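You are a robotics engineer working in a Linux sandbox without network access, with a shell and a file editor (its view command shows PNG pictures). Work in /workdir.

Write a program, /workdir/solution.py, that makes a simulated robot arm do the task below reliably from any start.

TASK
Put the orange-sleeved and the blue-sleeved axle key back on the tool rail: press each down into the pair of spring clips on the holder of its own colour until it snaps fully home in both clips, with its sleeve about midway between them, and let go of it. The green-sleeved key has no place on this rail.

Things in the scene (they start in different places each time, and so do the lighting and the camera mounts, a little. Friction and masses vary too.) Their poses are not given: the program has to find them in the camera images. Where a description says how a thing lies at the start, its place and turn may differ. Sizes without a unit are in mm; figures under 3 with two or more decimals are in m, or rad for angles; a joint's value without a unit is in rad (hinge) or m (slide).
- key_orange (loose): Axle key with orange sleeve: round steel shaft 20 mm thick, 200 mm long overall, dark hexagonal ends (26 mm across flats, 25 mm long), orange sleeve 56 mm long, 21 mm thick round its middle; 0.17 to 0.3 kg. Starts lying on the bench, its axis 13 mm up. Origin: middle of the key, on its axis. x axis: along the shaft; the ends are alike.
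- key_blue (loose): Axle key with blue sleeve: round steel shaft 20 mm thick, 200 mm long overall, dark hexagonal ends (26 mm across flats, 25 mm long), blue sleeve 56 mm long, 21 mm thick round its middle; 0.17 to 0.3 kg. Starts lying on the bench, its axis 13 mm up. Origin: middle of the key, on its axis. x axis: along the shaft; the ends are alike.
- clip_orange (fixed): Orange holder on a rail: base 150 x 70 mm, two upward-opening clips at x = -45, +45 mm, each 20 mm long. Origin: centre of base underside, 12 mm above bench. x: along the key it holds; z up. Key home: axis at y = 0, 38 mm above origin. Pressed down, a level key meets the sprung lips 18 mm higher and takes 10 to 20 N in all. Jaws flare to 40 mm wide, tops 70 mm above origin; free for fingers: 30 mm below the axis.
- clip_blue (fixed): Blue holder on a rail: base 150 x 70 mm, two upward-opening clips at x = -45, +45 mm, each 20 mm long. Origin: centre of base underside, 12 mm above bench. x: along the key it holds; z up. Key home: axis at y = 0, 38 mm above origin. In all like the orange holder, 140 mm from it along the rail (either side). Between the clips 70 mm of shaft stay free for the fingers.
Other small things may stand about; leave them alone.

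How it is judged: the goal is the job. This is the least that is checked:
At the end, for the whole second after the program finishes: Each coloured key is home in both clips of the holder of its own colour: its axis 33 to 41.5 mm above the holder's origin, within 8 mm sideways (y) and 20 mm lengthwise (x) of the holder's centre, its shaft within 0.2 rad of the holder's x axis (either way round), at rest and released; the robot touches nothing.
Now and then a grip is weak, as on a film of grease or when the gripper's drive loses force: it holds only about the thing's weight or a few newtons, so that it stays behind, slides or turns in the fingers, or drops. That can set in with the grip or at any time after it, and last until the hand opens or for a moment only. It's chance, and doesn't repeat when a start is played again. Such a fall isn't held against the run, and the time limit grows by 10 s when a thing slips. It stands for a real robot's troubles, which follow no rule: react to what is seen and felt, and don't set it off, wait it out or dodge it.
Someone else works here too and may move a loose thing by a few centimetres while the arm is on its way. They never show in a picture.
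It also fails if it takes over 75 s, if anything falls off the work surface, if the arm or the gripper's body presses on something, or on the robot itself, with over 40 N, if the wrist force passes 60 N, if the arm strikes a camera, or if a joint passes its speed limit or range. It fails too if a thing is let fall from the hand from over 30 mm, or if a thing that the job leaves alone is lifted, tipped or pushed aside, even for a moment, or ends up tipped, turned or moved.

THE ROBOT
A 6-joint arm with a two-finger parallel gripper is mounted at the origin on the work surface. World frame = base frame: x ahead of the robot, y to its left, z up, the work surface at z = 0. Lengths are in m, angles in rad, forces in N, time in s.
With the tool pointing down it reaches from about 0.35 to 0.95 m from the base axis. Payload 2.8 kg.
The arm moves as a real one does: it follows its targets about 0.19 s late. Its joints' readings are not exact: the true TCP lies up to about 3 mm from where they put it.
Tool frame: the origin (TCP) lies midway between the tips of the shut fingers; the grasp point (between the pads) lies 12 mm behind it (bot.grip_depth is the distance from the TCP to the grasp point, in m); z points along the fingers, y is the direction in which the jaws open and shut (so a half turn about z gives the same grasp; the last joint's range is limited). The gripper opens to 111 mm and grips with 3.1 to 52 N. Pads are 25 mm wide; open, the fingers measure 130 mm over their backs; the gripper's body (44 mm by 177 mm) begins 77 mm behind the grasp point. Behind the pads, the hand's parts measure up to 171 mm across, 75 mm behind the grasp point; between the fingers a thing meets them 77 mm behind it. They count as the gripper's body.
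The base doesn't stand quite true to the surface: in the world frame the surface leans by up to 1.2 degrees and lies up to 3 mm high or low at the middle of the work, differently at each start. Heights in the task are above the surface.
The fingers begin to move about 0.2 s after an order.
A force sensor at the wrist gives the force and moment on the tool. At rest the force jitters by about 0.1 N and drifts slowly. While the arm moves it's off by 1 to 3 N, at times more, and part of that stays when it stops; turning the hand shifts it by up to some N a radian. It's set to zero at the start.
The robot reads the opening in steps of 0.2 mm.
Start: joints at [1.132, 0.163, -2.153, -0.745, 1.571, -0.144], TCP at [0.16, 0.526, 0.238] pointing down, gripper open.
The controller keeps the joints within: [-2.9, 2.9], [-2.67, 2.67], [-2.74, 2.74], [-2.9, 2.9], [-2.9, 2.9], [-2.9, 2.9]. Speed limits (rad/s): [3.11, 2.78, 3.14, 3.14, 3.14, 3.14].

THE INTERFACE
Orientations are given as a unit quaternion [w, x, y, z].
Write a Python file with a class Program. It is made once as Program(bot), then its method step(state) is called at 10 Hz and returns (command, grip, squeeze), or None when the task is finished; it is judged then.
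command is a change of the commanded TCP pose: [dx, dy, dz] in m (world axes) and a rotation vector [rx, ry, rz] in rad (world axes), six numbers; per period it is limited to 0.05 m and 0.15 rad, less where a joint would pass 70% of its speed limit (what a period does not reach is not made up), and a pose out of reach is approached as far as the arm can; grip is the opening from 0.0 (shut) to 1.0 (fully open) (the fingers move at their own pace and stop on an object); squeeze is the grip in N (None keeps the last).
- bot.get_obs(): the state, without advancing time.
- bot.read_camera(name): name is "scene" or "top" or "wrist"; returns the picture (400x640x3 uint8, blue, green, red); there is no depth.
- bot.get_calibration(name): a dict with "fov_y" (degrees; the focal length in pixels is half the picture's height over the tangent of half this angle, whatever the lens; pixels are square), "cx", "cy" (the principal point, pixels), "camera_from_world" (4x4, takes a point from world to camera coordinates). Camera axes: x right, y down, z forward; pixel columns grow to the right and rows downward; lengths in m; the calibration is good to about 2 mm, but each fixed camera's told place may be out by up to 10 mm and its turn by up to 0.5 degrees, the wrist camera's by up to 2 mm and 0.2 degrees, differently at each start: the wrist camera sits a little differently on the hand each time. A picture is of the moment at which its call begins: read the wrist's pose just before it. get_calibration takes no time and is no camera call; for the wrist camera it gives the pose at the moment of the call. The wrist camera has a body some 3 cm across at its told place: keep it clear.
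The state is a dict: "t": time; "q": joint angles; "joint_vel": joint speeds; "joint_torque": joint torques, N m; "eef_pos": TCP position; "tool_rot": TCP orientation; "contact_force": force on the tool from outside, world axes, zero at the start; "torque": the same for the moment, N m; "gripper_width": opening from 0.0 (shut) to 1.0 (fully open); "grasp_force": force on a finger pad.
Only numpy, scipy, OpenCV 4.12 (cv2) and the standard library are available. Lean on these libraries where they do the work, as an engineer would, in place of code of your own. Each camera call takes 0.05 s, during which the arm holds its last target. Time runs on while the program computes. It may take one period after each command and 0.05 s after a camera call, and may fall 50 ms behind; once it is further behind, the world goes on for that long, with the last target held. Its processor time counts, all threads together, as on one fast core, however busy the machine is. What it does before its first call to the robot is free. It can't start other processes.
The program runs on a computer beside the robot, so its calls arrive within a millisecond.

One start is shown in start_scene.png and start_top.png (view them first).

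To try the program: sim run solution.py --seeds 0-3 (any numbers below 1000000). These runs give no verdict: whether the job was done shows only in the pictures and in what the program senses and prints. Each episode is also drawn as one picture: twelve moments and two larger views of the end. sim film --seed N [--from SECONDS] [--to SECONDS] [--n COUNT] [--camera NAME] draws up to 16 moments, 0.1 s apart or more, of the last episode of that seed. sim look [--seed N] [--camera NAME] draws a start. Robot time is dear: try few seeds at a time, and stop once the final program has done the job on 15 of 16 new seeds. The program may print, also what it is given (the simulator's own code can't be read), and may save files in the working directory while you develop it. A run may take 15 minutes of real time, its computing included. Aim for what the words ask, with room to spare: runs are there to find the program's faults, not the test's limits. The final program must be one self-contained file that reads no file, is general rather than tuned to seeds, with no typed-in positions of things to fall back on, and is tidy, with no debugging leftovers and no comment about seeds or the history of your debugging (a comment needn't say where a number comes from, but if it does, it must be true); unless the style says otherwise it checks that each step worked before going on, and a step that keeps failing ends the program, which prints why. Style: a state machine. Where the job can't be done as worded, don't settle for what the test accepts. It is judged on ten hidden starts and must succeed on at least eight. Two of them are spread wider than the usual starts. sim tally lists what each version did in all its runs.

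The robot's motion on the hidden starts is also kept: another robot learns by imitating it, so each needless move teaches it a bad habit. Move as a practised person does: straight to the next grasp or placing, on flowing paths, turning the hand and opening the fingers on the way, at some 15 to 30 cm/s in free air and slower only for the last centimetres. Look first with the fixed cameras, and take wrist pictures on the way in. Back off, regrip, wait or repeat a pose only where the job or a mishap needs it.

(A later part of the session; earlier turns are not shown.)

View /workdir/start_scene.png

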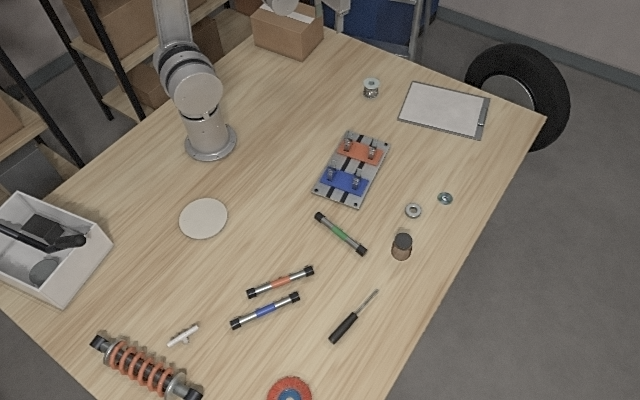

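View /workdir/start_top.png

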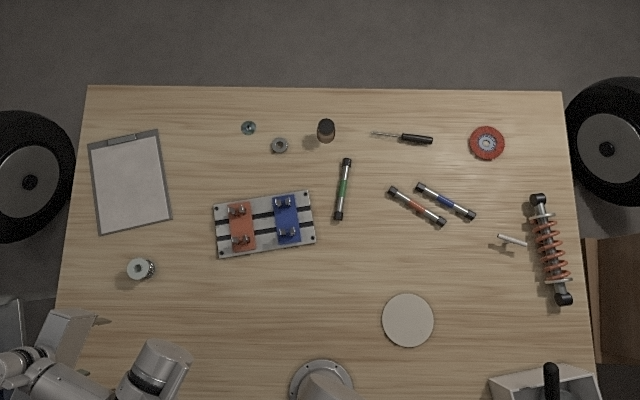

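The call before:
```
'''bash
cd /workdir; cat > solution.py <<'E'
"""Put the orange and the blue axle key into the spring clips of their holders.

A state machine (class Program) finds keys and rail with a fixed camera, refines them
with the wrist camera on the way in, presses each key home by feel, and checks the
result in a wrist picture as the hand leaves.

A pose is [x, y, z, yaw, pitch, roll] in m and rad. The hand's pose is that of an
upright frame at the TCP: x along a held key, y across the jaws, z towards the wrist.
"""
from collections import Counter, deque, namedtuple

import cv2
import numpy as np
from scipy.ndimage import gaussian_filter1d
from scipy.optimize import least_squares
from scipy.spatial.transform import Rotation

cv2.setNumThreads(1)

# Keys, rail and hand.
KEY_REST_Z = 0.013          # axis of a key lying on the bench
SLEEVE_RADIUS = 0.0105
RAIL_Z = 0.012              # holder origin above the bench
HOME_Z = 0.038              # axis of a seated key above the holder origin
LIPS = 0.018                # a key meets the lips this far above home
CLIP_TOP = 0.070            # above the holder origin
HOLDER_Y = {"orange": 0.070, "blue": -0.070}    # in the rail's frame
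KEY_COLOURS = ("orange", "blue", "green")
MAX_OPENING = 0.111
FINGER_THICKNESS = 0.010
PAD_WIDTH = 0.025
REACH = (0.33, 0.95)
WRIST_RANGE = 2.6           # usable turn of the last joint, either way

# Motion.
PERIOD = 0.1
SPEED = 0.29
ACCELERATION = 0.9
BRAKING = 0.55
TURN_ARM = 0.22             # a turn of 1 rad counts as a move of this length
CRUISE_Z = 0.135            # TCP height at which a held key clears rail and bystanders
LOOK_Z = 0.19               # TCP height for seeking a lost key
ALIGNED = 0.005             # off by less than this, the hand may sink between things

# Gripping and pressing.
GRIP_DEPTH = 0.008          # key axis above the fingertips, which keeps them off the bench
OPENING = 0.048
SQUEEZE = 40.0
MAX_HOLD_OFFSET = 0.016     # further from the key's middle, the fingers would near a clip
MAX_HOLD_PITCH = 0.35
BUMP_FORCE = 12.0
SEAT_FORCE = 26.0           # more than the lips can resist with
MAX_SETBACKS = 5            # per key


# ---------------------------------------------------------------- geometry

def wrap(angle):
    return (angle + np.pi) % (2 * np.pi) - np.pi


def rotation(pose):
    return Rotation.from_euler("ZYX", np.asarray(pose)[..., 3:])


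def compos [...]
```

```text
seed 0: ran (23.84 s, 0.09 s of it while the program computed)
  peaks (forces smoothed over 0.04 s; joint_speed as a share of its limit): {'wrist_N': 40.46, 'joint_speed': 0.37}
  printed:
       home error [ 1.9  0.2 -0.5  3.7  9.5] snapped True
    13.0 s, blue key: home
       home error [ 1.7  1.  -2.  -2.4 15.6] snapped True
    22.2 s, orange key: home
    data/r_1799218104264505827.pkl survey@0.0 approach@0.0 grasp@4.9 carry@5.4 press@9.5 release@12.1 leave@12.5 approach@13.0 grasp@15.1 carry@15.6 press@18.5 release@21.2 leave@21.6 finish@22.2 done@22.5
seed 0 drawn, picture: /workdir/pics/film_15_0.png
1 run
 0.00 approa v0.00 [159.6 525.9 237.9] yaw1.28 [ 3.4 -8.3  0.0] h237.9 F [0.0 0.0 0.0] w111.0 g0 cpu226 [ 546.1 -415.5   12.9   -0.2]
 0.24 approa v0.00 [159.6 525.9 237.9] yaw1.29 [ 10.2 -24.9  -0.5] h237.9 F [-0.0 -0.0  0.0] w111.0 g0 cpu0 [ 546.1 -415.5   12.9   -0.2]
 0.34 approa v0.02 [160.5 524.1 237.8] yaw1.30 [ 19.5 -47.8  -2.5] h237.8 F [-0.9  2.0  1.0] w111.0 g0 cpu1 [ 546.1 -415.5   12.9   -0.2]
 0.44 approa v0.13 [164.5 512.2 235.8] yaw1.31 [ 26.4 -62.4  -3.7] h235.8 F [-0.3  0.3  0.8] w103.5 g0 cpu0 [ 546.1 -415.5   12.9   -0.2]
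 0.54 approa v0.20 [172.4 493.6 235.4] yaw1.32 [ 29.4 -70.5  -6.5] h235.4 F [-1.1  0.8 -2.2] w91.7 g0 cpu1 [ 546.1 -415.5   12.9   -0.2]
 0.64 approa v0.25 [182.6 470.6 234.5] yaw1.33 [ 30.1 -74.0  -8.7] h234.5 F [-0.7  2.5  0.5] w79.4 g0 cpu1 [ 546.1 -415.5   12.9   -0.2]
 0.74 approa v0.28 [193.5 445.2 232.2] yaw1.34 [ 30.1 -75.1  -9.5] h232.2 F [-3.0 -0.8 -0.2] w67.2 g0 cpu0 [ 546.1 -415.5   12.9   -0.2]
 0.84 approa v0.29 [204.5 419.0 229.3] yaw1.36 [ 30.0 -75.5  -9.8] h229.3 F [-0.4 -0.8  0.1] w54.8 g0 cpu0 [ 546.1 -415.5   12.9   -0.2]
 0.94 approa v0.29 [215.5 392.6 226.3] yaw1.37 [ 29.9 -75.6 -10.0] h226.3 F [-1.1 -1.4 -1.4] w48.9 g0 cpu0 [ 546.1 -415.5   12.9   -0.2]
 1.04 approa v0.29 [226.5 366.1 223.2] yaw1.38 [ 29.8 -75.7 -10.0] h223.2 F [0.4 1.3 0.8] w48.2 g0 cpu0 [ 546.1 -415.5   12.9   -0.2]
 1.14 approa v0.29 [237.6 339.6 220.1] yaw1.39 [ 29.7 -75.8 -10.1] h220.1 F [0.2 1.3 0.2] w48.0 g0 cpu0 [ 546.1 -415.5   12.9   -0.2]
 1.24 approa v0.29 [248.6 313.0 217.0] yaw1.40 [ 29.5 -75.8 -10.1] h217.0 F [-1.4  1.4 -0.3] w48.0 g0 cpu0 [ 546.1 -415.5   12.9   -0.2]
 1.34 approa v0.29 [259.6 286.5 214.0] yaw1.41 [ 29.4 -75.9 -10.2] h214.0 F [-1.1  1.1 -2.3] w48.0 g0 cpu0 [ 546.1 -415.5   12.9   -0.2]
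 1.44 approa v0.29 [270.7 260.1 210.9] yaw1.43 [ 29.3 -75.9 -10.3] h210.9 F [ 0.0 -1.6 -0.4] w48.0 g0 cpu0 [ 546.1 -415.5   12.9   -0.2]
 1.54 approa v0.29 [281.7 233.6 207.9] yaw1.44 [ 29.1 -76.0 -10.4] h207.9 F [-0.9  1.8 -0.1] w48.0 g0 cpu0 [ 546.1 -415.5   12.9   -0.2]
 1.64 approa v0.29 [292.8 207.1 204.8] yaw1.45 [ 29.0 -76.1 -10.5] h204.8 F [0.6 0.4 2.7] w48.0 g0 cpu0 [ 546.1 -415.5   12.9   -0.2]
 1.74 approa v0.29 [303.9 180.6 201.8] yaw1.46 [ 28.8 -76.2 -10.6] h201.8 F [0.3 0.8 0.3] w48.0 g0 cpu0 [ 546.1 -415.5   12.9   -0.2]
 1.84 approa v0.29 [315.1 154.1 199.5] yaw1.47 [ 28.5 -76.2 -11.6] h199.5 F [ 0.3  0.2 -0.6] w48.0 g0 cpu0 [ 546.1 -415.5   12.9   -0.2]
 1.94 approa v0.29 [326.8 127.7 198.5] yaw1.49 [ 27.7 -76.3 -13.7] h198.5 F [ 1.9  0.0 -0.4] w48.0 g0 cpu0 [ 546.1 -415.5   12.9   -0.2]
 2.04 approa v0.29 [338.0 101.0 195.9] yaw1.50 [ 27.4 -76.3 -14.2] h195.9 F [ 1.4  0.7 -0.4] w48.0 g0 cpu1 [ 546.1 -415.5   12.9   -0.2]
 2.14 approa v0.29 [347.8  74.4 191.7] yaw1.51 [ 28.5 -76.2 -13.2] h191.7 F [-1.4  1.6  0.6] w48.0 g0 cpu0 [ 546.1 -415.5   12.9   -0.2]
 2.24 approa v0.28 [355.3  48.1 185.7] yaw1.52 [ 31.9 -76.5 -10.3] h185.7 F [ 0.0 -0.8  0.1] w48.0 g0 cpu0 [ 546.1 -415.5   12.9   -0.2]
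 2.34 approa v0.28 [365.5  21.9 182.2] yaw1.53 [ 32.6 -76.8  -9.9] h182.2 F [ 0.5  1.6 -0.1] w48.0 g0 cpu0 [ 546.1 -415.5   12.9   -0.2]
 2.44 approa v0.29 [376.6  -4.5 179.3] yaw1.54 [ 32.4 -77.0 -10.2] h179.3 F [-0.2  1.8 -1.6] w48.0 g0 cpu0 [ 546.1 -415.5   12.9   -0.2]
 2.54 approa v0.29 [387.5 -30.9 176.2] yaw1.56 [ 32.4 -77.2 -10.3] h176.2 F [-2.9 -0.2  0.4] w48.0 g0 cpu0 [ 546.1 -415.5   12.9   -0.2]
 2.64 approa v0.29 [398.4 -57.3 173.2] yaw1.57 [ 32.4 -77.3 -10.4] h173.2 F [-0.2  0.0 -0.5] w48.0 g0 cpu0 [ 546.1 -415.5   12.9   -0.2]
 2.74 approa v0.29 [409.4 -83.7 170.1] yaw1.58 [ 32.3 -77.5 -10.5] h170.1 F [ 0.6  2.2 -2.4] w48.0 g0 cpu1 [ 546.1 -415.5   12.9   -0.2]
 2.84 approa v0.29 [ 420.4 -110.2  167.2] yaw1.59 [ 32.2 -77.5 -10.7] h167.2 F [-0.5 -0.2  0.3] w48.0 g0 cpu0 [ 546.1 -415.5   12.9   -0.2]
 2.94 approa v0.29 [ 431.3 -136.7  164.1] yaw1.60 [ 32.2 -77.6 -10.8] h164.1 F [ 1.2  1.4 -0.5] w48.0 g0 cpu0 [ 546.1 -415.5   12.9   -0.2]
 3.04 approa v0.29 [ 442.9 -163.5  161.7] yaw1.61 [ 31.5 -77.4 -11.5] h161.7 F [-0.7  0.1  1.7] w48.0 g0 cpu1 [ 546.1 -415.5   12.9   -0.2]
 3.14 approa v0.30 [ 455.3 -191.0  160.3] yaw1.63 [ 30.1 -76.5 -13.3] h160.3 F [-0.1  0.3  0.7] w48.0 g0 cpu0 [ 546.1 -415.5   12.9   -0.2]
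 3.24 approa v0.29 [ 466.4 -217.7  157.5] yaw1.64 [ 29.9 -76.3 -13.6] h157.5 F [ 0.6 -0.6  0.6] w48.0 g0 cpu0 [ 546.1 -415.5   12.9   -0.2]
 3.34 approa v0.29 [ 477.3 -244.3  154.5] yaw1.65 [ 29.8 -76.3 -13.7] h154.5 F [ 0.1 -1.5 -0.9] w48.0 g0 cpu0 [ 546.1 -415.5   12.9   -0.2]
 3.44 approa v0.29 [ 488.3 -270.9  151.4] yaw1.66 [ 29.8 -76.3 -13.8] h151.4 F [-0.6  0.0  1.4] w48.0 g0 cpu0 [ 546.1 -415.5   12.9   -0.2]
 3.54 approa v0.29 [ 499.2 -297.5  148.5] yaw1.67 [ 28.6 -73.5 -15.0] h148.5 F [ 0.7 -0.4 -2.7] w48.0 g0 cpu0 [ 546.1 -415.5   12.9   -0.2]
 3.64 approa v0.29 [ 510.2 -324.1  145.5] yaw1.68 [ 22.4 -67.7 -22.2] h145.5 F [-1.8 -0.2 -2.4] w48.0 g0 cpu37 [ 539.4 -421.8    5.9    7.0]
 3.79 approa v0.25 [ 523.4 -358.0  139.4] yaw1.69 [ 12.6 -49.2 -28.2] h139.4 F [-0.1 -1.2  0.3] w48.0 g0 cpu0 [ 539.4 -421.8    5.9    7.0]
 3.89 approa v0.19 [ 529.2 -375.6  134.7] yaw1.69 [  9.2 -41.7 -38.8] h134.7 F [ 0.4  0.3 -0.9] w48.0 g0 cpu0 [ 539.4 -421.8    5.9    7.0]
 3.99 approa v0.20 [ 533.8 -392.6  126.2] yaw1.69 [  5.5 -27.4 -48.3] h126.2 F [-0.4  1.2  1.7] w48.0 g0 cpu33 [ 539.3 -420.0    6.8    9.3]
 4.14 approa v0.18 [ 535.4 -408.5  104.5] yaw1.69 [  3.8 -11.6 -44.6] h104.5 F [-0.3 -2.2 -1.0] w48.0 g0 cpu0 [ 539.3 -420.0    6.8    9.3]
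 4.24 approa v0.13 [ 537.1 -414.2   92.6] yaw1.69 [  2.1  -5.9 -50.4] h 92.6 F [ 0.1 -1.0  1.2] w48.0 g0 cpu0 [ 539.3 -420.0    6.8    9.3]
 4.34 approa v0.15 [ 538.3 -417.0   77.9] yaw1.69 [  1.2  -2.7 -50.4] h 77.9 F [-1.0 -0.7 -0.6] w48.0 g0 cpu45 [ 539.5 -419.7    7.1   12.0]
 4.49 approa v0.17 [ 537.9 -417.1   52.6] yaw1.69 [  1.6  -2.5 -36.8] h 52.6 F [-0.3  1.2 -1.1] w48.0 g0 cpu0 [ 539.5 -419.7    7.1   12.0]
 4.59 approa v0.12 [ 539.1 -418.3   40.7] yaw1.69 [  0.4  -1.3 -33.4] h 40.7 F [ 0.4 -0.0 -0.8] w48.0 g0 cpu1 [ 539.5 -419.7    7.1   12.0]
 4.69 approa v0.13 [ 539.6 -419.1   28.1] yaw1.69 [ -0.1   0.4 -25.4] h 28.1 F [-1.0 -1.4  0.5] w48.0 g0 cpu46 [ 539.6 -418.6    9.5   11.4]
 4.84 approa v0.11 [ 538.8 -418.5   11.2] yaw1.69 [ 0.8 -0.1 -9.7] h 11.2 F [-0.4 -0.2 -0.5] w48.0 g0 cpu0 [ 539.6 -418.6    9.5   11.4]
 4.94 grasp  v0.05 [ 539.0 -418.4    6.2] yaw1.69 [ 0.6 -0.2 -4.7] h  6.2 F [0.3 0.4 0.3] w48.0 g0 cpu0 
 5.04 grasp  v0.02 [ 539.3 -418.8    4.2] yaw1.69 [ 0.3  0.2 -2.7] h  4.2 F [-0.6 -0.4 -0.3] w48.0 g0 cpu0 
 5.14 grasp  v0.01 [ 539.5 -418.9    3.3] yaw1.69 [ 0.1  0.3 -1.8] h  3.3 F [-0.8 -0.1 -0.6] w48.0 g0 cpu0 
 5.24 grasp  v0.00 [ 539.6 -419.0    3.1] yaw1.69 [-0.0  0.4 -1.6] h  3.1 F [-0.5 -0.2  0.2] w40.5 g0 cpu0 
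 5.34 grasp  v0.00 [ 539.6 -419.0    2.9] yaw1.69 [ 0.0  0.4 -1.4] h  2.9 F [-0.4 -0.1  0.2] w28.7 g0 cpu0 
 5.44 carry  v0.00 [ 539.5 -419.0    2.7] yaw1.69 [0.0 0.4 7.8] h  2.7 F [-1.4  0.9  3.1] w19.2 g40 cpu0 [0.4 0.0 6.8 0.0]
 5.54 carry  v0.00 [ 539.6 -419.0    2.7] yaw1.69 [-0.0  0.4 25.8] h  2.7 F [-1.2  0.8  2.9] w19.2 g40 cpu0 [0.4 0.0 6.8 0.0]
 5.64 carry  v0.01 [ 539.6 -419.0    3.5] yaw1.69 [-0.0  0.4 47.0] h  3.5 F [-0.6 -0.3 -2.3] w19.2 g40 cpu0 [0.4 0.0 6.8 0.0]
 5.74 carry  v0.09 [ 539.8 -419.2   12.7] yaw1.69 [-0.2  0.5 59.8] h 12.7 F [ 0.2 -0.6 -2.1] w19.7 g18 cpu0 [0.4 0.0 6.8 0.0]
 5.84 carry  v0.21 [ 541.4 -420.7   33.3] yaw1.68 [-1.9  5.0 61.2] h 33.3 F [ 0.7 -1.2 -3.3] w17.7 g38 cpu0 [0.4 0.0 6.8 0.0]
 5.94 carry  v0.23 [ 542.3 -421.6   56.4] yaw1.65 [-3.1 16.1 57.5] h 56.4 F [ 1.4  0.1 -1.2] w17.7 g38 cpu0 [0.4 0.0 6.8 0.0]
 6.04 carry  v0.22 [ 541.9 -421.3   78.8] yaw1.60 [-3.2 32.6 50.2] h 78.8 F [ 1.2 -0.6 -1.2] w17.7 g38 cpu0 [0.4 0.0 6.8 0.0]
 6.14 carry  v0.21 [ 540.3 -417.6   99.7] yaw1.54 [-2.3 50.6 37.7] h 99.7 F [-1.6 -0.4 -1.5] w17.7 g38 cpu44 [ 1.0  0.2  2.6 62.3]
 6.29 carry  v0.20 [ 540.2 -402.1  125.5] yaw1.47 [-3.0 58.9 11.6] h125.5 F [-1.8 -2.1 -0.2] w17.7 g38 cpu1 [ 1.0  0.2  2.6 62.3]
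 6.39 carry  v0.17 [ 539.8 -387.6  134.3] yaw1.40 [-3.3 68.6  0.7] h134.3 F [-0.5 -1.0 -2.1] w17.7 g38 cpu0 [ 1.0  0.2  2.6 62.3]
 6.49 carry  v0.21 [ 538.0 -366.3  136.8] yaw1.32 [-2.2 71.6 -1.8] h136.8 F [-2.3 -0.2 -3.9] w17.7 g38 cpu0 [ 1.0  0.2  2.6 62.3]
 6.59 carry  v0.24 [ 536.9 -342.8  136.6] yaw1.25 [-1.9 72.3 -1.6] h136.6 F [-1.0 -1.2 -3.5] w17.7 g38 cpu0 [ 1.0  0.2  2.6 62.3]
 6.69 carry  v0.24 [ 536.3 -318.8  135.7] yaw1.18 [-2.1 72.6 -0.7] h135.7 F [ 3.2  0.0 -1.1] w17.7 g38 cpu0 [ 1.0  0.2  2.6 62.3]
 6.79 carry  v0.24 [ 535.8 -294.6  135.3] yaw1.11 [-2.3 72.6 -0.3] h135.3 F [-0.3 -1.1 -2.8] w17.7 g38 cpu29 [ 1.0  0.0 -0.7 23.1]
 6.94 carry  v0.22 [ 535.3 -261.8  135.8] yaw1.04 [-2.6 64.0 -0.8] h135.8 F [-0.1  0.4 -1.2] w17.7 g38 cpu2 [ 1.0  0.0 -0.7 23.1]
 7.04 carry  v0.19 [ 534.9 -243.0  135.7] yaw0.96 [-2.9 69.5 -0.7] h135.7 F [-0.0 -1.4 -1.1] w17.7 g38 cpu0 [ 1.0  0.0 -0.7 23.1]
 7.14 carry  v0.22 [ 534.2 -220.9  135.3] yaw0.89 [-3.0 71.6 -0.3] h135.3 F [-0.6  0.7  0.5] w17.7 g38 cpu0 [ 1.0  0.0 -0.7 23.1]
 7.24 carry  v0.24 [ 533.8 -197.2  135.4] yaw0.82 [-3.3 72.2 -0.4] h135.4 F [ 0.3  0.9 -3.6] w17.7 g38 cpu1 [ 1.0  0.0 -0.7 23.1]
 7.34 carry  v0.24 [ 533.4 -173.0  135.6] yaw0.75 [-3.7 72.3 -0.6] h135.6 F [ 2.5 -1.0 -1.6] w17.7 g38 cpu0 [ 1.0  0.0 -0.7 23.1]
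 7.44 carry  v0.24 [ 532.9 -148.7  135.6] yaw0.68 [-4.0 72.2 -0.6] h135.6 F [-1.2  2.3 -2.8] w17.7 g38 cpu23 [ 1.0  0.1 -1.0 21.1]
 7.59 carry  v0.22 [ 532.2 -115.8  135.8] yaw0.60 [-3.9 63.6 -0.8] h135.8 F [ 0.1  0.0 -2.7] w17.7 g38 cpu0 [ 1.0  0.1 -1.0 21.1]
 7.69 carry  v0.19 [531.8 -97.0 135.8] yaw0.53 [-4.3 69.0 -0.8] h135.8 F [-1.4  0.1 -1.4] w17.7 g38 cpu0 [ 1.0  0.1 -1.0 21.1]
 7.79 carry  v0.22 [531.2 -74.9 135.6] yaw0.46 [-4.5 71.1 -0.6] h135.6 F [ 0.3  0.7 -1.5] w17.7 g38 cpu0 [ 1.0  0.1 -1.0 21.1]
 7.89 carry  v0.24 [530.7 -51.2 135.6] yaw0.39 [-4.8 71.7 -0.6] h135.6 F [ 1.3  1.3 -1.0] w17.7 g38 cpu0 [ 1.0  0.1 -1.0 21.1]
 7.99 carry  v0.24 [530.3 -26.9 135.7] yaw0.31 [-5.1 71.7 -0.7] h135.7 F [-2.4 -1.6 -2.5] w17.7 g38 cpu0 [ 1.0  0.1 -1.0 21.1]
 8.09 carry  v0.24 [529.8  -2.6 135.8] yaw0.24 [-5.3 71.6 -0.8] h135.8 F [-0.4  0.5 -1.1] w17.7 g38 cpu25 [ 1.0  0.1 -1.1 29.1]
 8.24 carry  v0.22 [528.7  30.5 135.8] yaw0.17 [-5.0 62.8 -0.8] h135.8 F [ 0.7  0.1 -1.4] w17.7 g38 cpu0 [ 1.0  0.1 -1.1 29.1]
 8.34 carry  v0.19 [527.3  49.4 135.8] yaw0.10 [-4.3 68.2 -0.8] h135.8 F [-0.4 -2.0 -0.1] w17.7 g38 cpu0 [ 1.0  0.1 -1.1 29.1]
 8.44 carry  v0.22 [525.0  71.4 135.9] yaw0.03 [-2.8 70.4 -0.9] h135.9 F [-1.6 -1.7 -2.7] w17.7 g38 cpu0 [ 1.0  0.1 -1.1 29.1]
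 8.54 carry  v0.24 [525.6  95.1 138.7] yaw-0.05 [-7.8 70.2 -5.2] h138.7 F [ 0.4 -0.5 -2.7] w17.7 g38 cpu56 [ 1.0  0.0 -1.0 29.1]
 8.69 carry  v0.22 [525.1 127.9 139.7] yaw-0.11 [-10.8  56.4 -11.0] h139.7 F [ 0.1 -0.9 -2.3] w17.7 g38 cpu1 [ 1.0  0.0 -1.0 29.1]
 8.79 carry  v0.19 [523.0 146.3 138.8] yaw-0.15 [-11.4  52.4 -15.0] h138.8 F [ 2.3 -0.4 -1.9] w17.7 g38 cpu0 [ 1.0  0.0 -1.0 29.1]
 8.89 carry  v0.20 [519.0 165.6 135.6] yaw-0.18 [ -9.4  42.6 -18.5] h135.6 F [-0.3 -1.8 -1.9] w17.7 g38 cpu32 [ 0.9  0.2 -0.9 25.3]
 9.04 carry  v0.16 [513.2 188.3 128.0] yaw-0.20 [ -4.6  24.8 -17.7] h128.0 F [-0.5 -0.7 -1.1] w17.7 g38 cpu0 [ 0.9  0.2 -0.9 25.3]
 9.14 carry  v0.10 [511.7 197.9 123.9] yaw-0.20 [ -3.1  15.6 -26.3] h123.9 F [ 1.0 -0.3 -1.0] w17.7 g38 cpu0 [ 0.9  0.2 -0.9 25.3]
 9.24 carry  v0.09 [510.5 205.1 118.2] yaw-0.20 [ -1.8   9.1 -30.4] h118.2 F [ 0.2  0.1 -2.4] w17.7 g38 cpu48 [ 0.9  0.0 -0.9 25.3]
 9.39 carry  v0.10 [510.2 211.1 104.9] yaw-0.20 [ -1.5   3.1 -23.5] h104.9 F [-1.0 -0.7 -1.6] w17.7 g38 cpu0 [ 0.9  0.0 -0.9 25.3]
 9.49 press  v0.09 [510.2 213.1  95.8] yaw-0.20 [ -1.5   1.1 -15.6] h 40.4 F [-0.6 -0.0 -1.7] w17.7 g38 cpu1 
 9.59 press  v0.08 [510.4 214.0  88.0] yaw-0.20 [-1.7  0.2 -9.0] h 32.6 F [ 1.5 -0.7 -1.5] w17.7 g38 cpu0 
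 9.69 press  v0.05 [510.3 214.5  82.9] yaw-0.20 [-1.5 -0.2 -5.1] h 27.5 F [ 0.6 -0.7 -2.5] w17.7 g38 cpu0 
 9.79 press  v0.01 [510.8 214.9  81.6] yaw-0.20 [-2.1 -0.7 -5.1] h 26.3 F [-0.0 -0.4 -2.1] w17.7 g38 cpu0 
 9.89 press  v0.01 [511.1 215.1  81.2] yaw-0.20 [-2.4 -0.9 -5.8] h 25.8 F [-0.1 -0.7 -1.9] w17.7 g38 cpu0 
 9.99 press  v0.02 [510.1 214.9  79.5] yaw-0.20 [-1.4 -0.7 -5.4] h 24.2 F [-0.3  0.1 -2.3] w17.7 g38 cpu0 
10.09 press  v0.02 [509.6 214.8  77.8] yaw-0.20 [-0.9 -0.6 -4.8] h 22.4 F [ 0.5 -0.3 -1.9] w17.7 g38 cpu0 
10.19 press  v0.02 [509.3 214.7  76.1] yaw-0.20 [-0.6 -0.5 -4.3] h 20.7 F [ 0.4  0.4 -1.8] w17.7 g38 cpu0 
10.29 press  v0.01 [509.2 214.3  74.7] yaw-0.20 [-0.5 -0.1 -4.1] h 19.3 F [-0.4 -3.9  0.8] w17.7 g39 cpu0 
10.39 press  v0.01 [509.5 213.9  73.8] yaw-0.20 [-0.8  0.3 -4.4] h 18.4 F [-2.0 -7.1  5.3] w17.7 g39 cpu0 
10.49 press  v0.01 [509.9 214.1  73.1] yaw-0.20 [-1.2  0.1 -4.9] h 17.7 F [-1.9 -5.8  8.9] w17.7 g40 cpu0 
10.59 press  v0.01 [510.3 214.3  72.5] yaw-0.20 [-1.6 -0.1 -5.5] h 17.1 F [-1.9 -3.3 13.4] w17.7 g40 cpu0 
10.69 press  v0.01 [510.8 214.4  71.9] yaw-0.20 [-2.1 -0.2 -6.1] h 16.5 F [-1.1 -2.6 16.6] w17.7 g41 cpu1 
10.79 press  v0.01 [511.0 214.5  71.0] yaw-0.20 [-2.3 -0.3 -6.4] h 15.6 F [-1.1 -2.9 15.6] w17.7 g41 cpu0 
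10.89 press  v0.01 [510.8 214.4  69.5] yaw-0.20 [-2.1 -0.2 -6.2] h 14.2 F [ 0.7 -2.5 11.7] w17.7 g40 cpu1 
10.99 press  v0.02 [510.4 214.3  67.8] yaw-0.20 [-1.7 -0.1 -5.6] h 12.4 F [ 0.5 -1.8  6.9] w17.7 g40 cpu0 
11.09 press  v0.02 [510.1 214.2  66.1] yaw-0.20 [-1.4 -0.0 -5.2] h 10.8 F [ 0.6 -2.1  4.6] w17.7 g39 cpu0 
11.19 press  v0.02 [509.7 214.2  64.5] yaw-0.20 [-1.0  0.1 -4.7] h  9.1 F [ 0.2 -0.9  1.6] w17.7 g39 cpu0 
11.29 press  v0.02 [509.3 214.0  62.7] yaw-0.20 [-0.6  0.2 -4.1] h  7.3 F [ 0.1 -1.2 -1.2] w17.7 g39 cpu0 
11.39 press  v0.02 [508.9 214.2  61.0] yaw-0.20 [-0.2  0.0 -3.7] h  5.7 F [ 0.4 -1.0 -3.6] w17.5 g38 cpu0 
11.49 press  v0.02 [508.7 214.3  59.5] yaw-0.20 [ 0.0 -0.1 -3.4] h  4.2 F [ 0.5 -0.6 -6.4] w17.5 g38 cpu0 
11.59 press  v0.02 [508.0 214.2  58.0] yaw-0.20 [ 0.7  0.0 -3.0] h  2.6 F [ 0.6 -0.2 -7.4] w17.5 g38 cpu0 
11.69 press  v0.01 [507.9 214.3  56.8] yaw-0.20 [ 0.8 -0.1 -3.0] h  1.4 F [-0.1 -0.8 -8.1] w17.5 g37 cpu0 
11.79 press  v0.01 [508.0 214.4  55.7] yaw-0.20 [ 0.8 -0.1 -3.2] h  0.4 F [-2.7 -1.1 -4.1] w17.5 g38 cpu0 
11.89 press  v0.01 [508.7 214.5  55.6] yaw-0.20 [ 0.0 -0.3 -4.2] h  0.2 F [-6.5 -4.2  8.6] w17.7 g40 cpu0 
11.99 press  v0.01 [509.5 214.6  55.5] yaw-0.20 [-0.8 -0.4 -5.3] h  0.1 F [-8.4 -7.5 18.7] w17.7 g41 cpu0 
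12.09 releas v0.01 [510.2 214.8  55.4] yaw-0.20 [-1.5 -0.6  0.0] h  0.0 F [-10.7  -8.6  29.3] w17.7 g43 cpu0 
12.19 releas v0.01 [510.9 215.0  55.3] yaw-0.20 [-2.2 -0.7  0.1] h -0.1 F [-13.3  -9.2  38.4] w17.7 g44 cpu0 
12.29 releas v0.00 [510.8 215.0  55.3] yaw-0.20 [-2.1 -0.8  0.1] h -0.1 F [-12.6  -8.9  37.4] w17.7 g44 cpu0 
12.39 releas v0.02 [509.7 214.8  54.1] yaw-0.20 [-1.0 -0.6  1.3] h -1.3 F [0.1 0.2 0.1] w25.2 g0 cpu0 
12.49 leave  v0.02 [508.5 214.5  53.1] yaw-0.20 [ 0.2 -0.2 11.3] h -2.3 F [ 0.2  0.1 -0.1] w36.9 g0 cpu0 
12.59 leave  v0.01 [508.1 214.4  53.7] yaw-0.20 [ 0.6 -0.2 28.7] h -1.6 F [ 0.3  0.1 -0.3] w46.2 g0 cpu0 
12.69 leave  v0.04 [507.4 214.1  57.5] yaw-0.20 [ 1.4  0.1 46.4] h  2.1 F [-0.2 -0.8 -1.0] w47.8 g0 cpu0 
12.79 leave  v0.11 [507.0 214.0  68.5] yaw-0.22 [ 0.7 -6.9 52.4] h 13.1 F [-0.7  0.3 -1.0] w48.0 g0 cpu1 
12.89 leave  v0.17 [506.3 213.9  85.9] yaw-0.25 [ -1.0 -21.4  48.8] h 30.5 F [-0.5 -1.0 -0.9] w48.0 g0 cpu0 
12.99 approa v0.20 [505.8 213.5 106.0] yaw-0.30 [ -4.4 -46.8  29.4] h 50.6 F [-0.1 -1.4 -0.1] w48.0 g0 cpu65 [468.0 -51.2  13.0   0.1]
13.14 approa v0.19 [507.9 203.5 132.2] yaw-0.35 [-10.5 -63.1   2.8] h 76.9 F [ 1.0 -1.1  1.3] w48.0 g0 cpu0 [468.0 -51.2  13.0   0.1]
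13.24 approa v0.17 [505.3 187.8 137.4] yaw-0.41 [-11.9 -73.4  -2.4] h 82.0 F [ 0.3  0.9 -0.3] w48.0 g0 cpu0 [468.0 -51.2  13.0   0.1]
13.34 approa v0.24 [499.7 164.3 135.4] yaw-0.46 [-10.3 -76.2  -0.4] h 80.1 F [ 1.7 -0.6  0.2] w48.0 g0 cpu0 [468.0 -51.2  13.0   0.1]
13.44 approa v0.26 [495.0 138.9 134.2] yaw-0.52 [ -9.6 -76.9   0.8] h 78.8 F [-0.7  1.3  1.3] w48.0 g0 cpu0 [468.0 -51.2  13.0   0.1]
13.54 approa v0.26 [491.4 113.1 134.3] yaw-0.57 [-10.1 -77.2   0.7] h 78.9 F [-0.2  1.6 -0.7] w48.0 g0 cpu0 [468.0 -51.2  13.0   0.1]
13.64 approa v0.26 [487.8  87.0 134.4] yaw-0.62 [-10.4 -77.4   0.6] h 79.1 F [-1.3  0.1 -1.0] w48.0 g0 cpu0 [468.0 -51.2  13.0   0.1]
13.74 approa v0.26 [484.0  60.9 134.5] yaw-0.67 [-10.1 -73.5  -4.7] h 79.2 F [-1.6  0.1  0.6] w48.0 g0 cpu0 [468.0 -51.2  13.0   0.1]
13.84 approa v0.26 [480.4  35.0 134.6] yaw-0.70 [-13.0 -65.1 -15.0] h 79.2 F [-1.3 -1.7  0.8] w48.0 g0 cpu34 [458.6 -53.5  14.8   3.6]
13.99 approa v0.22 [476.3   2.2 133.6] yaw-0.73 [-13.7 -45.1 -25.4] h 78.2 F [-1.2 -0.6  2.4] w48.0 g0 cpu1 [458.6 -53.5  14.8   3.6]
14.09 approa v0.16 [473.8 -13.7 131.0] yaw-0.75 [-14.2 -37.2 -37.8] h 75.6 F [-1.3  0.0  2.2] w48.0 g0 cpu0 [458.6 -53.5  14.8   3.6]
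14.19 approa v0.18 [469.4 -28.1 122.1] yaw-0.74 [-11.0 -25.5 -46.9] h 66.7 F [-0.3 -0.7  0.0] w48.0 g0 cpu32 [458.4 -53.5  15.2  -9.3]
14.34 approa v0.17 [463.2 -42.7 103.1] yaw-0.74 [ -4.8 -10.8 -45.8] h 47.7 F [-0.1 -0.8 -0.0] w48.0 g0 cpu0 [458.4 -53.5  15.2  -9.3]
14.44 approa v0.12 [462.5 -47.5  91.8] yaw-0.74 [ -4.2  -6.1 -50.4] h 36.4 F [ 0.2 -0.3 -1.2] w48.0 g0 cpu0 [458.4 -53.5  15.2  -9.3]
14.54 approa v0.15 [462.3 -49.7  76.5] yaw-0.74 [ -4.0  -3.3 -48.2] h 21.2 F [ 0.4 -1.2  0.2] w48.0 g0 cpu32 [458.4 -53.0  14.8 -16.2]
14.69 approa v0.17 [459.5 -49.8  50.8] yaw-0.74 [ -1.1  -3.2 -32.4] h -4.6 F [ 0.1 -0.9 -0.8] w48.0 g0 cpu0 [458.4 -53.0  14.8 -16.2]
14.79 approa v0.11 [458.4 -49.6  39.6] yaw-0.74 [ -0.0  -3.5 -28.3] h-15.7 F [ 0.3 -0.9  0.8] w48.0 g0 cpu0 [458.4 -53.0  14.8 -16.2]
14.89 approa v0.11 [456.7 -49.0  29.0] yaw-0.74 [  1.6  -4.0 -21.4] h-26.3 F [-0.3 -1.7 -0.7] w48.0 g0 cpu42 [458.3 -53.0  15.2 -13.8]
15.04 approa v0.09 [455.0 -48.6  15.9] yaw-0.74 [ 3.3 -4.4 -8.8] h-39.4 F [-0.9 -0.8 -0.5] w48.0 g0 cpu0 [458.3 -53.0  15.2 -13.8]
15.14 grasp  v0.04 [456.8 -49.7  12.2] yaw-0.74 [ 1.5 -3.3 -5.0] h-43.2 F [-0.8 -0.3 -0.1] w48.0 g0 cpu0 
15.24 grasp  v0.03 [457.5 -51.0   9.7] yaw-0.74 [ 0.7 -2.0 -2.5] h-45.7 F [ 0.6 -0.3 -0.3] w48.0 g0 cpu0 
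15.34 grasp  v0.01 [458.0 -51.8   8.8] yaw-0.74 [ 0.3 -1.1 -1.6] h-46.6 F [-0.1 -0.8 -0.4] w48.0 g0 cpu0 
15.44 grasp  v0.01 [458.4 -52.4   8.6] yaw-0.74 [-0.1 -0.6 -1.5] h-46.7 F [ 0.1 -0.8  0.1] w40.5 g0 cpu0 
15.54 grasp  v0.00 [458.6 -52.6   8.5] yaw-0.74 [-0.3 -0.4 -1.4] h-46.8 F [-0.0 -0.8 -0.0] w28.7 g0 cpu1 
15.64 carry  v0.00 [458.6 -52.6   8.3] yaw-0.74 [-0.3 -0.4  7.8] h-47.0 F [-1.1 -0.8  3.8] w19.2 g40 cpu0 [0.1 0.0 6.8 0.0]
15.74 carry  v0.00 [458.7 -52.6   8.3] yaw-0.74 [-0.4 -0.4 25.8] h-47.0 F [-1.4 -0.0  5.2] w19.2 g40 cpu1 [0.1 0.0 6.8 0.0]
15.84 carry  v0.01 [458.3 -52.5   9.4] yaw-0.74 [-0.0 -0.5 46.8] h-46.0 F [ 0.4 -0.2 -3.6] w19.2 g40 cpu0 [0.1 0.0 6.8 0.0]
15.94 carry  v0.09 [459.4 -52.8  18.7] yaw-0.74 [-1.1 -0.1 59.5] h-36.7 F [ 0.6 -0.2 -4.0] w19.2 g40 cpu1 [0.1 0.0 6.8 0.0]
16.04 carry  v0.19 [460.9 -53.3  37.2] yaw-0.74 [-1.8  4.5 63.0] h-18.2 F [ 1.3 -1.8 -2.4] w19.2 g40 cpu1 [0.1 0.0 6.8 0.0]
16.14 carry  v0.23 [462.6 -53.8  59.9] yaw-0.72 [-1.1 17.1 59.3] h  4.5 F [ 1.4 -0.4 -3.1] w19.2 g40 cpu0 [0.1 0.0 6.8 0.0]
16.24 carry  v0.22 [462.4 -53.6  82.2] yaw-0.69 [ 2.9 36.3 51.2] h 26.8 F [ 1.5 -2.5 -2.8] w19.2 g40 cpu1 [0.1 0.0 6.8 0.0]
16.34 carry  v0.21 [461.0 -47.8 102.1] yaw-0.66 [ 9.0 54.6 38.0] h 46.7 F [ 0.7 -2.7 -2.5] w19.2 g40 cpu1 [0.1 0.0 6.8 0.0]
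16.44 carry  v0.23 [464.3 -34.8 120.4] yaw-0.63 [10.9 68.0 17.8] h 65.0 F [-2.2 -3.4 -2.0] w19.2 g40 cpu26 [ 0.0  0.3  7.1 35.1]
16.59 carry  v0.22 [470.5  -7.8 137.3] yaw-0.59 [10.1 68.2 -2.2] h 81.9 F [-1.0 -1.3 -2.5] w19.2 g40 cpu0 [ 0.0  0.3  7.1 35.1]
16.69 carry  v0.20 [474.2  11.2 140.0] yaw-0.55 [11.7 76.5 -5.0] h 84.6 F [-1.8  0.2 -2.1] w19.2 g40 cpu0 [ 0.0  0.3  7.1 35.1]
16.79 carry  v0.24 [479.7  34.9 140.9] yaw-0.52 [11.6 80.2 -5.9] h 85.6 F [ 0.3 -0.7 -2.1] w19.2 g40 cpu0 [ 0.0  0.3  7.1 35.1]
16.89 carry  v0.27 [484.9  61.1 139.3] yaw-0.48 [11.8 81.3 -4.3] h 84.0 F [ 2.4 -1.3 -2.0] w19.2 g40 cpu1 [ 0.0  0.3  7.1 35.1]
16.99 carry  v0.28 [490.2  88.2 138.3] yaw-0.44 [11.9 81.6 -3.3] h 82.9 F [ 0.4 -1.3 -2.4] w19.2 g40 cpu0 [ 0.0  0.3  7.1 35.1]
17.09 carry  v0.28 [495.9 115.4 138.2] yaw-0.41 [11.6 81.7 -3.2] h 82.8 F [ 1.0 -1.4 -1.0] w19.2 g40 cpu32 [ 0.0  0.0  7.1 32.5]
17.24 carry  v0.25 [503.1 152.6 138.0] yaw-0.37 [ 9.7 71.9 -3.0] h 82.6 F [ 0.3 -1.5 -2.0] w19.2 g40 cpu0 [ 0.0  0.0  7.1 32.5]
17.34 carry  v0.22 [507.4 173.8 138.1] yaw-0.34 [10.8 78.0 -3.1] h 82.7 F [-0.0 -1.8 -3.7] w19.2 g40 cpu0 [ 0.0  0.0  7.1 32.5]
17.44 carry  v0.25 [513.1 198.6 138.7] yaw-0.30 [10.5 80.6 -3.7] h 83.3 F [-0.1 -1.7 -4.9] w19.2 g40 cpu1 [ 0.0  0.0  7.1 32.5]
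17.54 carry  v0.27 [518.6 225.2 138.7] yaw-0.27 [10.0 78.9 -5.3] h 83.3 F [ 0.5  1.3 -4.7] w19.2 g40 cpu51 [-0.0 -0.2  7.1 32.6]
17.69 carry  v0.25 [525.6 262.0 137.9] yaw-0.24 [ 7.1 61.9 -9.7] h 82.5 F [-1.5  0.3 -2.6] w19.2 g40 cpu1 [-0.0 -0.2  7.1 32.6]
17.79 carry  v0.21 [529.7 282.1 137.5] yaw-0.22 [  5.9  56.4 -14.5] h 82.1 F [ 0.2 -1.8 -1.5] w19.2 g40 cpu0 [-0.0 -0.2  7.1 32.6]
17.89 carry  v0.21 [534.5 302.8 135.8] yaw-0.21 [  2.6  44.4 -20.2] h 80.4 F [ 1.3  2.3 -1.9] w19.2 g40 cpu51 [-0.0  0.1  7.1 31.7]
18.04 carry  v0.17 [538.0 326.5 127.6] yaw-0.20 [ -0.2  24.1 -26.6] h 72.2 F [-0.1 -0.2 -2.2] w19.2 g40 cpu0 [-0.0  0.1  7.1 31.7]
18.14 carry  v0.12 [538.2 336.9 121.5] yaw-0.20 [ -0.5  13.2 -32.7] h 66.2 F [-1.5 -0.5 -1.4] w19.2 g40 cpu0 [-0.0  0.1  7.1 31.7]
18.24 carry  v0.13 [537.5 344.3 111.3] yaw-0.20 [ -0.4   6.2 -31.5] h 55.9 F [-1.3 -1.5 -3.1] w19.2 g40 cpu48 [ 0.0  0.0  7.1 33.3]
18.39 carry  v0.13 [536.7 348.5  92.4] yaw-0.20 [  0.4   2.0 -16.9] h 37.0 F [ 0.4  0.2 -1.8] w19.2 g40 cpu0 [ 0.0  0.0  7.1 33.3]
18.49 press  v0.08 [537.1 349.7  85.0] yaw-0.20 [  0.0   0.8 -10.8] h 35.6 F [ 0.3 -0.3 -2.4] w19.2 g40 cpu0 
18.59 press  v0.05 [537.6 350.5  80.1] yaw-0.20 [-0.5 -0.0 -7.0] h 30.6 F [-0.4  0.1 -1.8] w19.2 g40 cpu0 
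18.69 press  v0.03 [537.9 350.9  77.0] yaw-0.20 [-0.8 -0.4 -5.2] h 27.6 F [-0.0 -0.2 -2.7] w19.2 g40 cpu0 
18.79 press  v0.01 [538.1 351.3  75.7] yaw-0.20 [-1.1 -0.7 -5.1] h 26.3 F [ 0.4 -0.3 -2.1] w19.2 g40 cpu0 
18.89 press  v0.01 [538.4 351.5  74.9] yaw-0.20 [-1.3 -1.0 -5.4] h 25.4 F [ 0.6 -0.3 -2.1] w19.2 g40 cpu0 
18.99 press  v0.01 [538.4 351.5  73.6] yaw-0.20 [-1.3 -1.0 -5.4] h 24.2 F [ 0.3 -1.0 -2.5] w19.2 g40 cpu0 
19.09 press  v0.01 [538.4 351.5  72.1] yaw-0.20 [-1.3 -1.0 -5.1] h 22.7 F [ 0.2 -1.0 -2.7] w19.2 g40 cpu0 
19.19 press  v0.01 [538.3 351.5  70.6] yaw-0.20 [-1.2 -1.0 -4.8] h 21.2 F [-0.2 -0.1 -2.1] w19.2 g40 cpu0 
19.29 press  v0.01 [538.3 351.5  69.4] yaw-0.20 [-1.2 -1.0 -4.8] h 20.0 F [-0.1 -0.5 -2.5] w19.2 g40 cpu0 
19.39 press  v0.01 [538.4 351.4  68.3] yaw-0.20 [-1.3 -0.9 -4.8] h 18.8 F [-1.5 -5.4  2.0] w19.2 g40 cpu0 
19.49 press  v0.01 [538.8 351.2  67.4] yaw-0.20 [-1.7 -0.7 -5.2] h 18.0 F [-1.3 -8.6  5.1] w19.2 g40 cpu1 
19.59 press  v0.01 [538.9 351.1  66.5] yaw-0.20 [-1.8 -0.6 -5.4] h 17.0 F [-1.5 -8.9  6.3] w19.2 g40 cpu0 
19.69 press  v0.01 [539.2 351.3  65.7] yaw-0.20 [-2.1 -0.8 -5.9] h 16.3 F [-2.1 -7.3 10.7] w19.2 g40 cpu1 
19.79 press  v0.01 [539.6 351.6  65.1] yaw-0.20 [-2.5 -1.1 -6.5] h 15.7 F [-2.1 -5.1 13.7] w19.2 g40 cpu0 
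19.89 press  v0.01 [539.9 351.8  64.5] yaw-0.20 [-2.8 -1.3 -7.1] h 15.1 F [-1.6 -3.1 15.5] w19.2 g40 cpu0 
19.99 press  v0.01 [540.0 351.8  63.4] yaw-0.20 [-2.9 -1.3 -7.2] h 14.0 F [ 0.6 -2.9 13.1] w19.2 g40 cpu0 
20.09 press  v0.02 [539.6 351.6  61.7] yaw-0.20 [-2.5 -1.1 -6.6] h 12.2 F [ 0.9 -2.7  8.0] w19.2 g40 cpu0 
20.19 press  v0.02 [539.2 351.5  59.8] yaw-0.20 [-2.1 -0.9 -6.0] h 10.4 F [ 0.5 -2.1  5.7] w19.2 g40 cpu0 
20.29 press  v0.02 [538.8 351.3  58.1] yaw-0.20 [-1.7 -0.8 -5.4] h  8.6 F [ 0.7 -1.7  2.5] w19.2 g40 cpu0 
20.39 press  v0.02 [538.4 351.1  56.2] yaw-0.20 [-1.3 -0.5 -4.7] h  6.7 F [ 0.8 -1.0 -0.5] w19.2 g40 cpu0 
20.49 press  v0.02 [538.0 350.9  54.4] yaw-0.20 [-0.9 -0.4 -4.1] h  4.9 F [ 1.1 -0.4 -3.6] w19.2 g40 cpu0 
20.59 press  v0.02 [536.9 350.7  52.3] yaw-0.20 [ 0.1 -0.2 -3.3] h  2.9 F [ 2.0  0.3 -6.9] w19.2 g40 cpu0 
20.69 press  v0.02 [536.5 350.6  50.7] yaw-0.20 [ 0.6 -0.1 -2.9] h  1.3 F [ 1.2  0.7 -8.3] w19.2 g40 cpu0 
20.79 press  v0.01 [536.5 350.6  49.6] yaw-0.20 [ 0.6 -0.1 -3.0] h  0.2 F [ 0.4  0.5 -9.1] w19.2 g40 cpu0 
20.89 press  v0.01 [536.7 350.7  48.9] yaw-0.20 [ 0.4 -0.2 -3.4] h -0.6 F [-5.0 -1.1  0.8] w19.2 g40 cpu0 
20.99 press  v0.01 [537.4 351.0  48.8] yaw-0.20 [-0.3 -0.5 -4.5] h -0.7 F [-7.3 -2.0  8.9] w19.2 g40 cpu0 
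21.09 press  v0.01 [538.0 351.3  48.7] yaw-0.20 [-0.9 -0.8 -5.7] h -0.7 F [-8.9 -3.8 17.9] w19.2 g40 cpu0 
21.19 releas v0.01 [538.7 351.5  48.7] yaw-0.20 [-1.6 -1.0  0.0] h -0.7 F [-10.5  -9.6  28.5] w19.2 g40 cpu0 
21.29 releas v0.01 [539.1 351.8  48.6] yaw-0.20 [-2.1 -1.3  0.1] h -0.8 F [-11.8 -10.0  34.8] w19.2 g40 cpu0 
21.39 releas v0.00 [539.2 351.8  48.6] yaw-0.20 [-2.1 -1.3  0.0] h -0.8 F [-11.4  -9.8  34.1] w19.2 g40 cpu0 
21.49 releas v0.01 [538.3 351.5  47.7] yaw-0.20 [-1.2 -1.0  1.0] h -1.7 F [-0.1  0.6  0.2] w27.0 g0 cpu0 
21.59 leave  v0.02 [537.2 350.9  46.4] yaw-0.20 [-0.1 -0.4 11.2] h -3.0 F [ 0.3 -0.2 -0.3] w38.7 g0 cpu0 
21.69 leave  v0.01 [536.5 350.6  46.3] yaw-0.20 [ 0.6 -0.1 29.4] h -3.2 F [ 0.1 -0.2 -0.3] w46.6 g0 cpu0 
21.79 leave  v0.04 [536.0 350.4  50.3] yaw-0.20 [ 1.0  0.1 47.4] h  0.9 F [ 0.3  0.7 -0.4] w47.8 g0 cpu0 
21.89 leave  v0.12 [536.1 350.4  62.2] yaw-0.20 [ 1.0  0.1 54.9] h 12.7 F [ 0.4 -1.5 -0.8] w48.0 g0 cpu0 
21.99 leave  v0.19 [536.2 350.4  80.7] yaw-0.20 [ 0.9  0.1 50.2] h 31.3 F [ 0.1 -0.8  0.9] w48.0 g0 cpu0 
22.09 leave  v0.20 [535.2 349.9 100.3] yaw-0.20 [ 1.9  0.6 39.0] h 50.9 F [ 0.3 -1.4  0.8] w48.0 g0 cpu0 
22.19 finish v0.18 [535.1 349.9 118.2] yaw-0.20 [ 2.0  0.6 22.2] h 68.7 F [ 0.3  0.5 -0.8] w48.0 g0 cpu72 
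22.34 finish v0.12 [535.9 350.3 135.6] yaw-0.20 [1.2 0.2 4.8] h 86.2 F [0.4 0.2 0.2] w48.0 g0 cpu0 
22.44 finish v0.03 [536.3 350.5 139.0] yaw-0.20 [0.8 0.0 1.4] h 89.6 F [0.3 0.0 0.0] w48.0 g0 cpu0 
22.54 done   v0.00 [536.1 350.4 138.9] yaw-0.20 [1.0 0.1 1.5] h 89.4 F [ 0.4 -0.4 -0.3] w48.0 g0 cpu0
```

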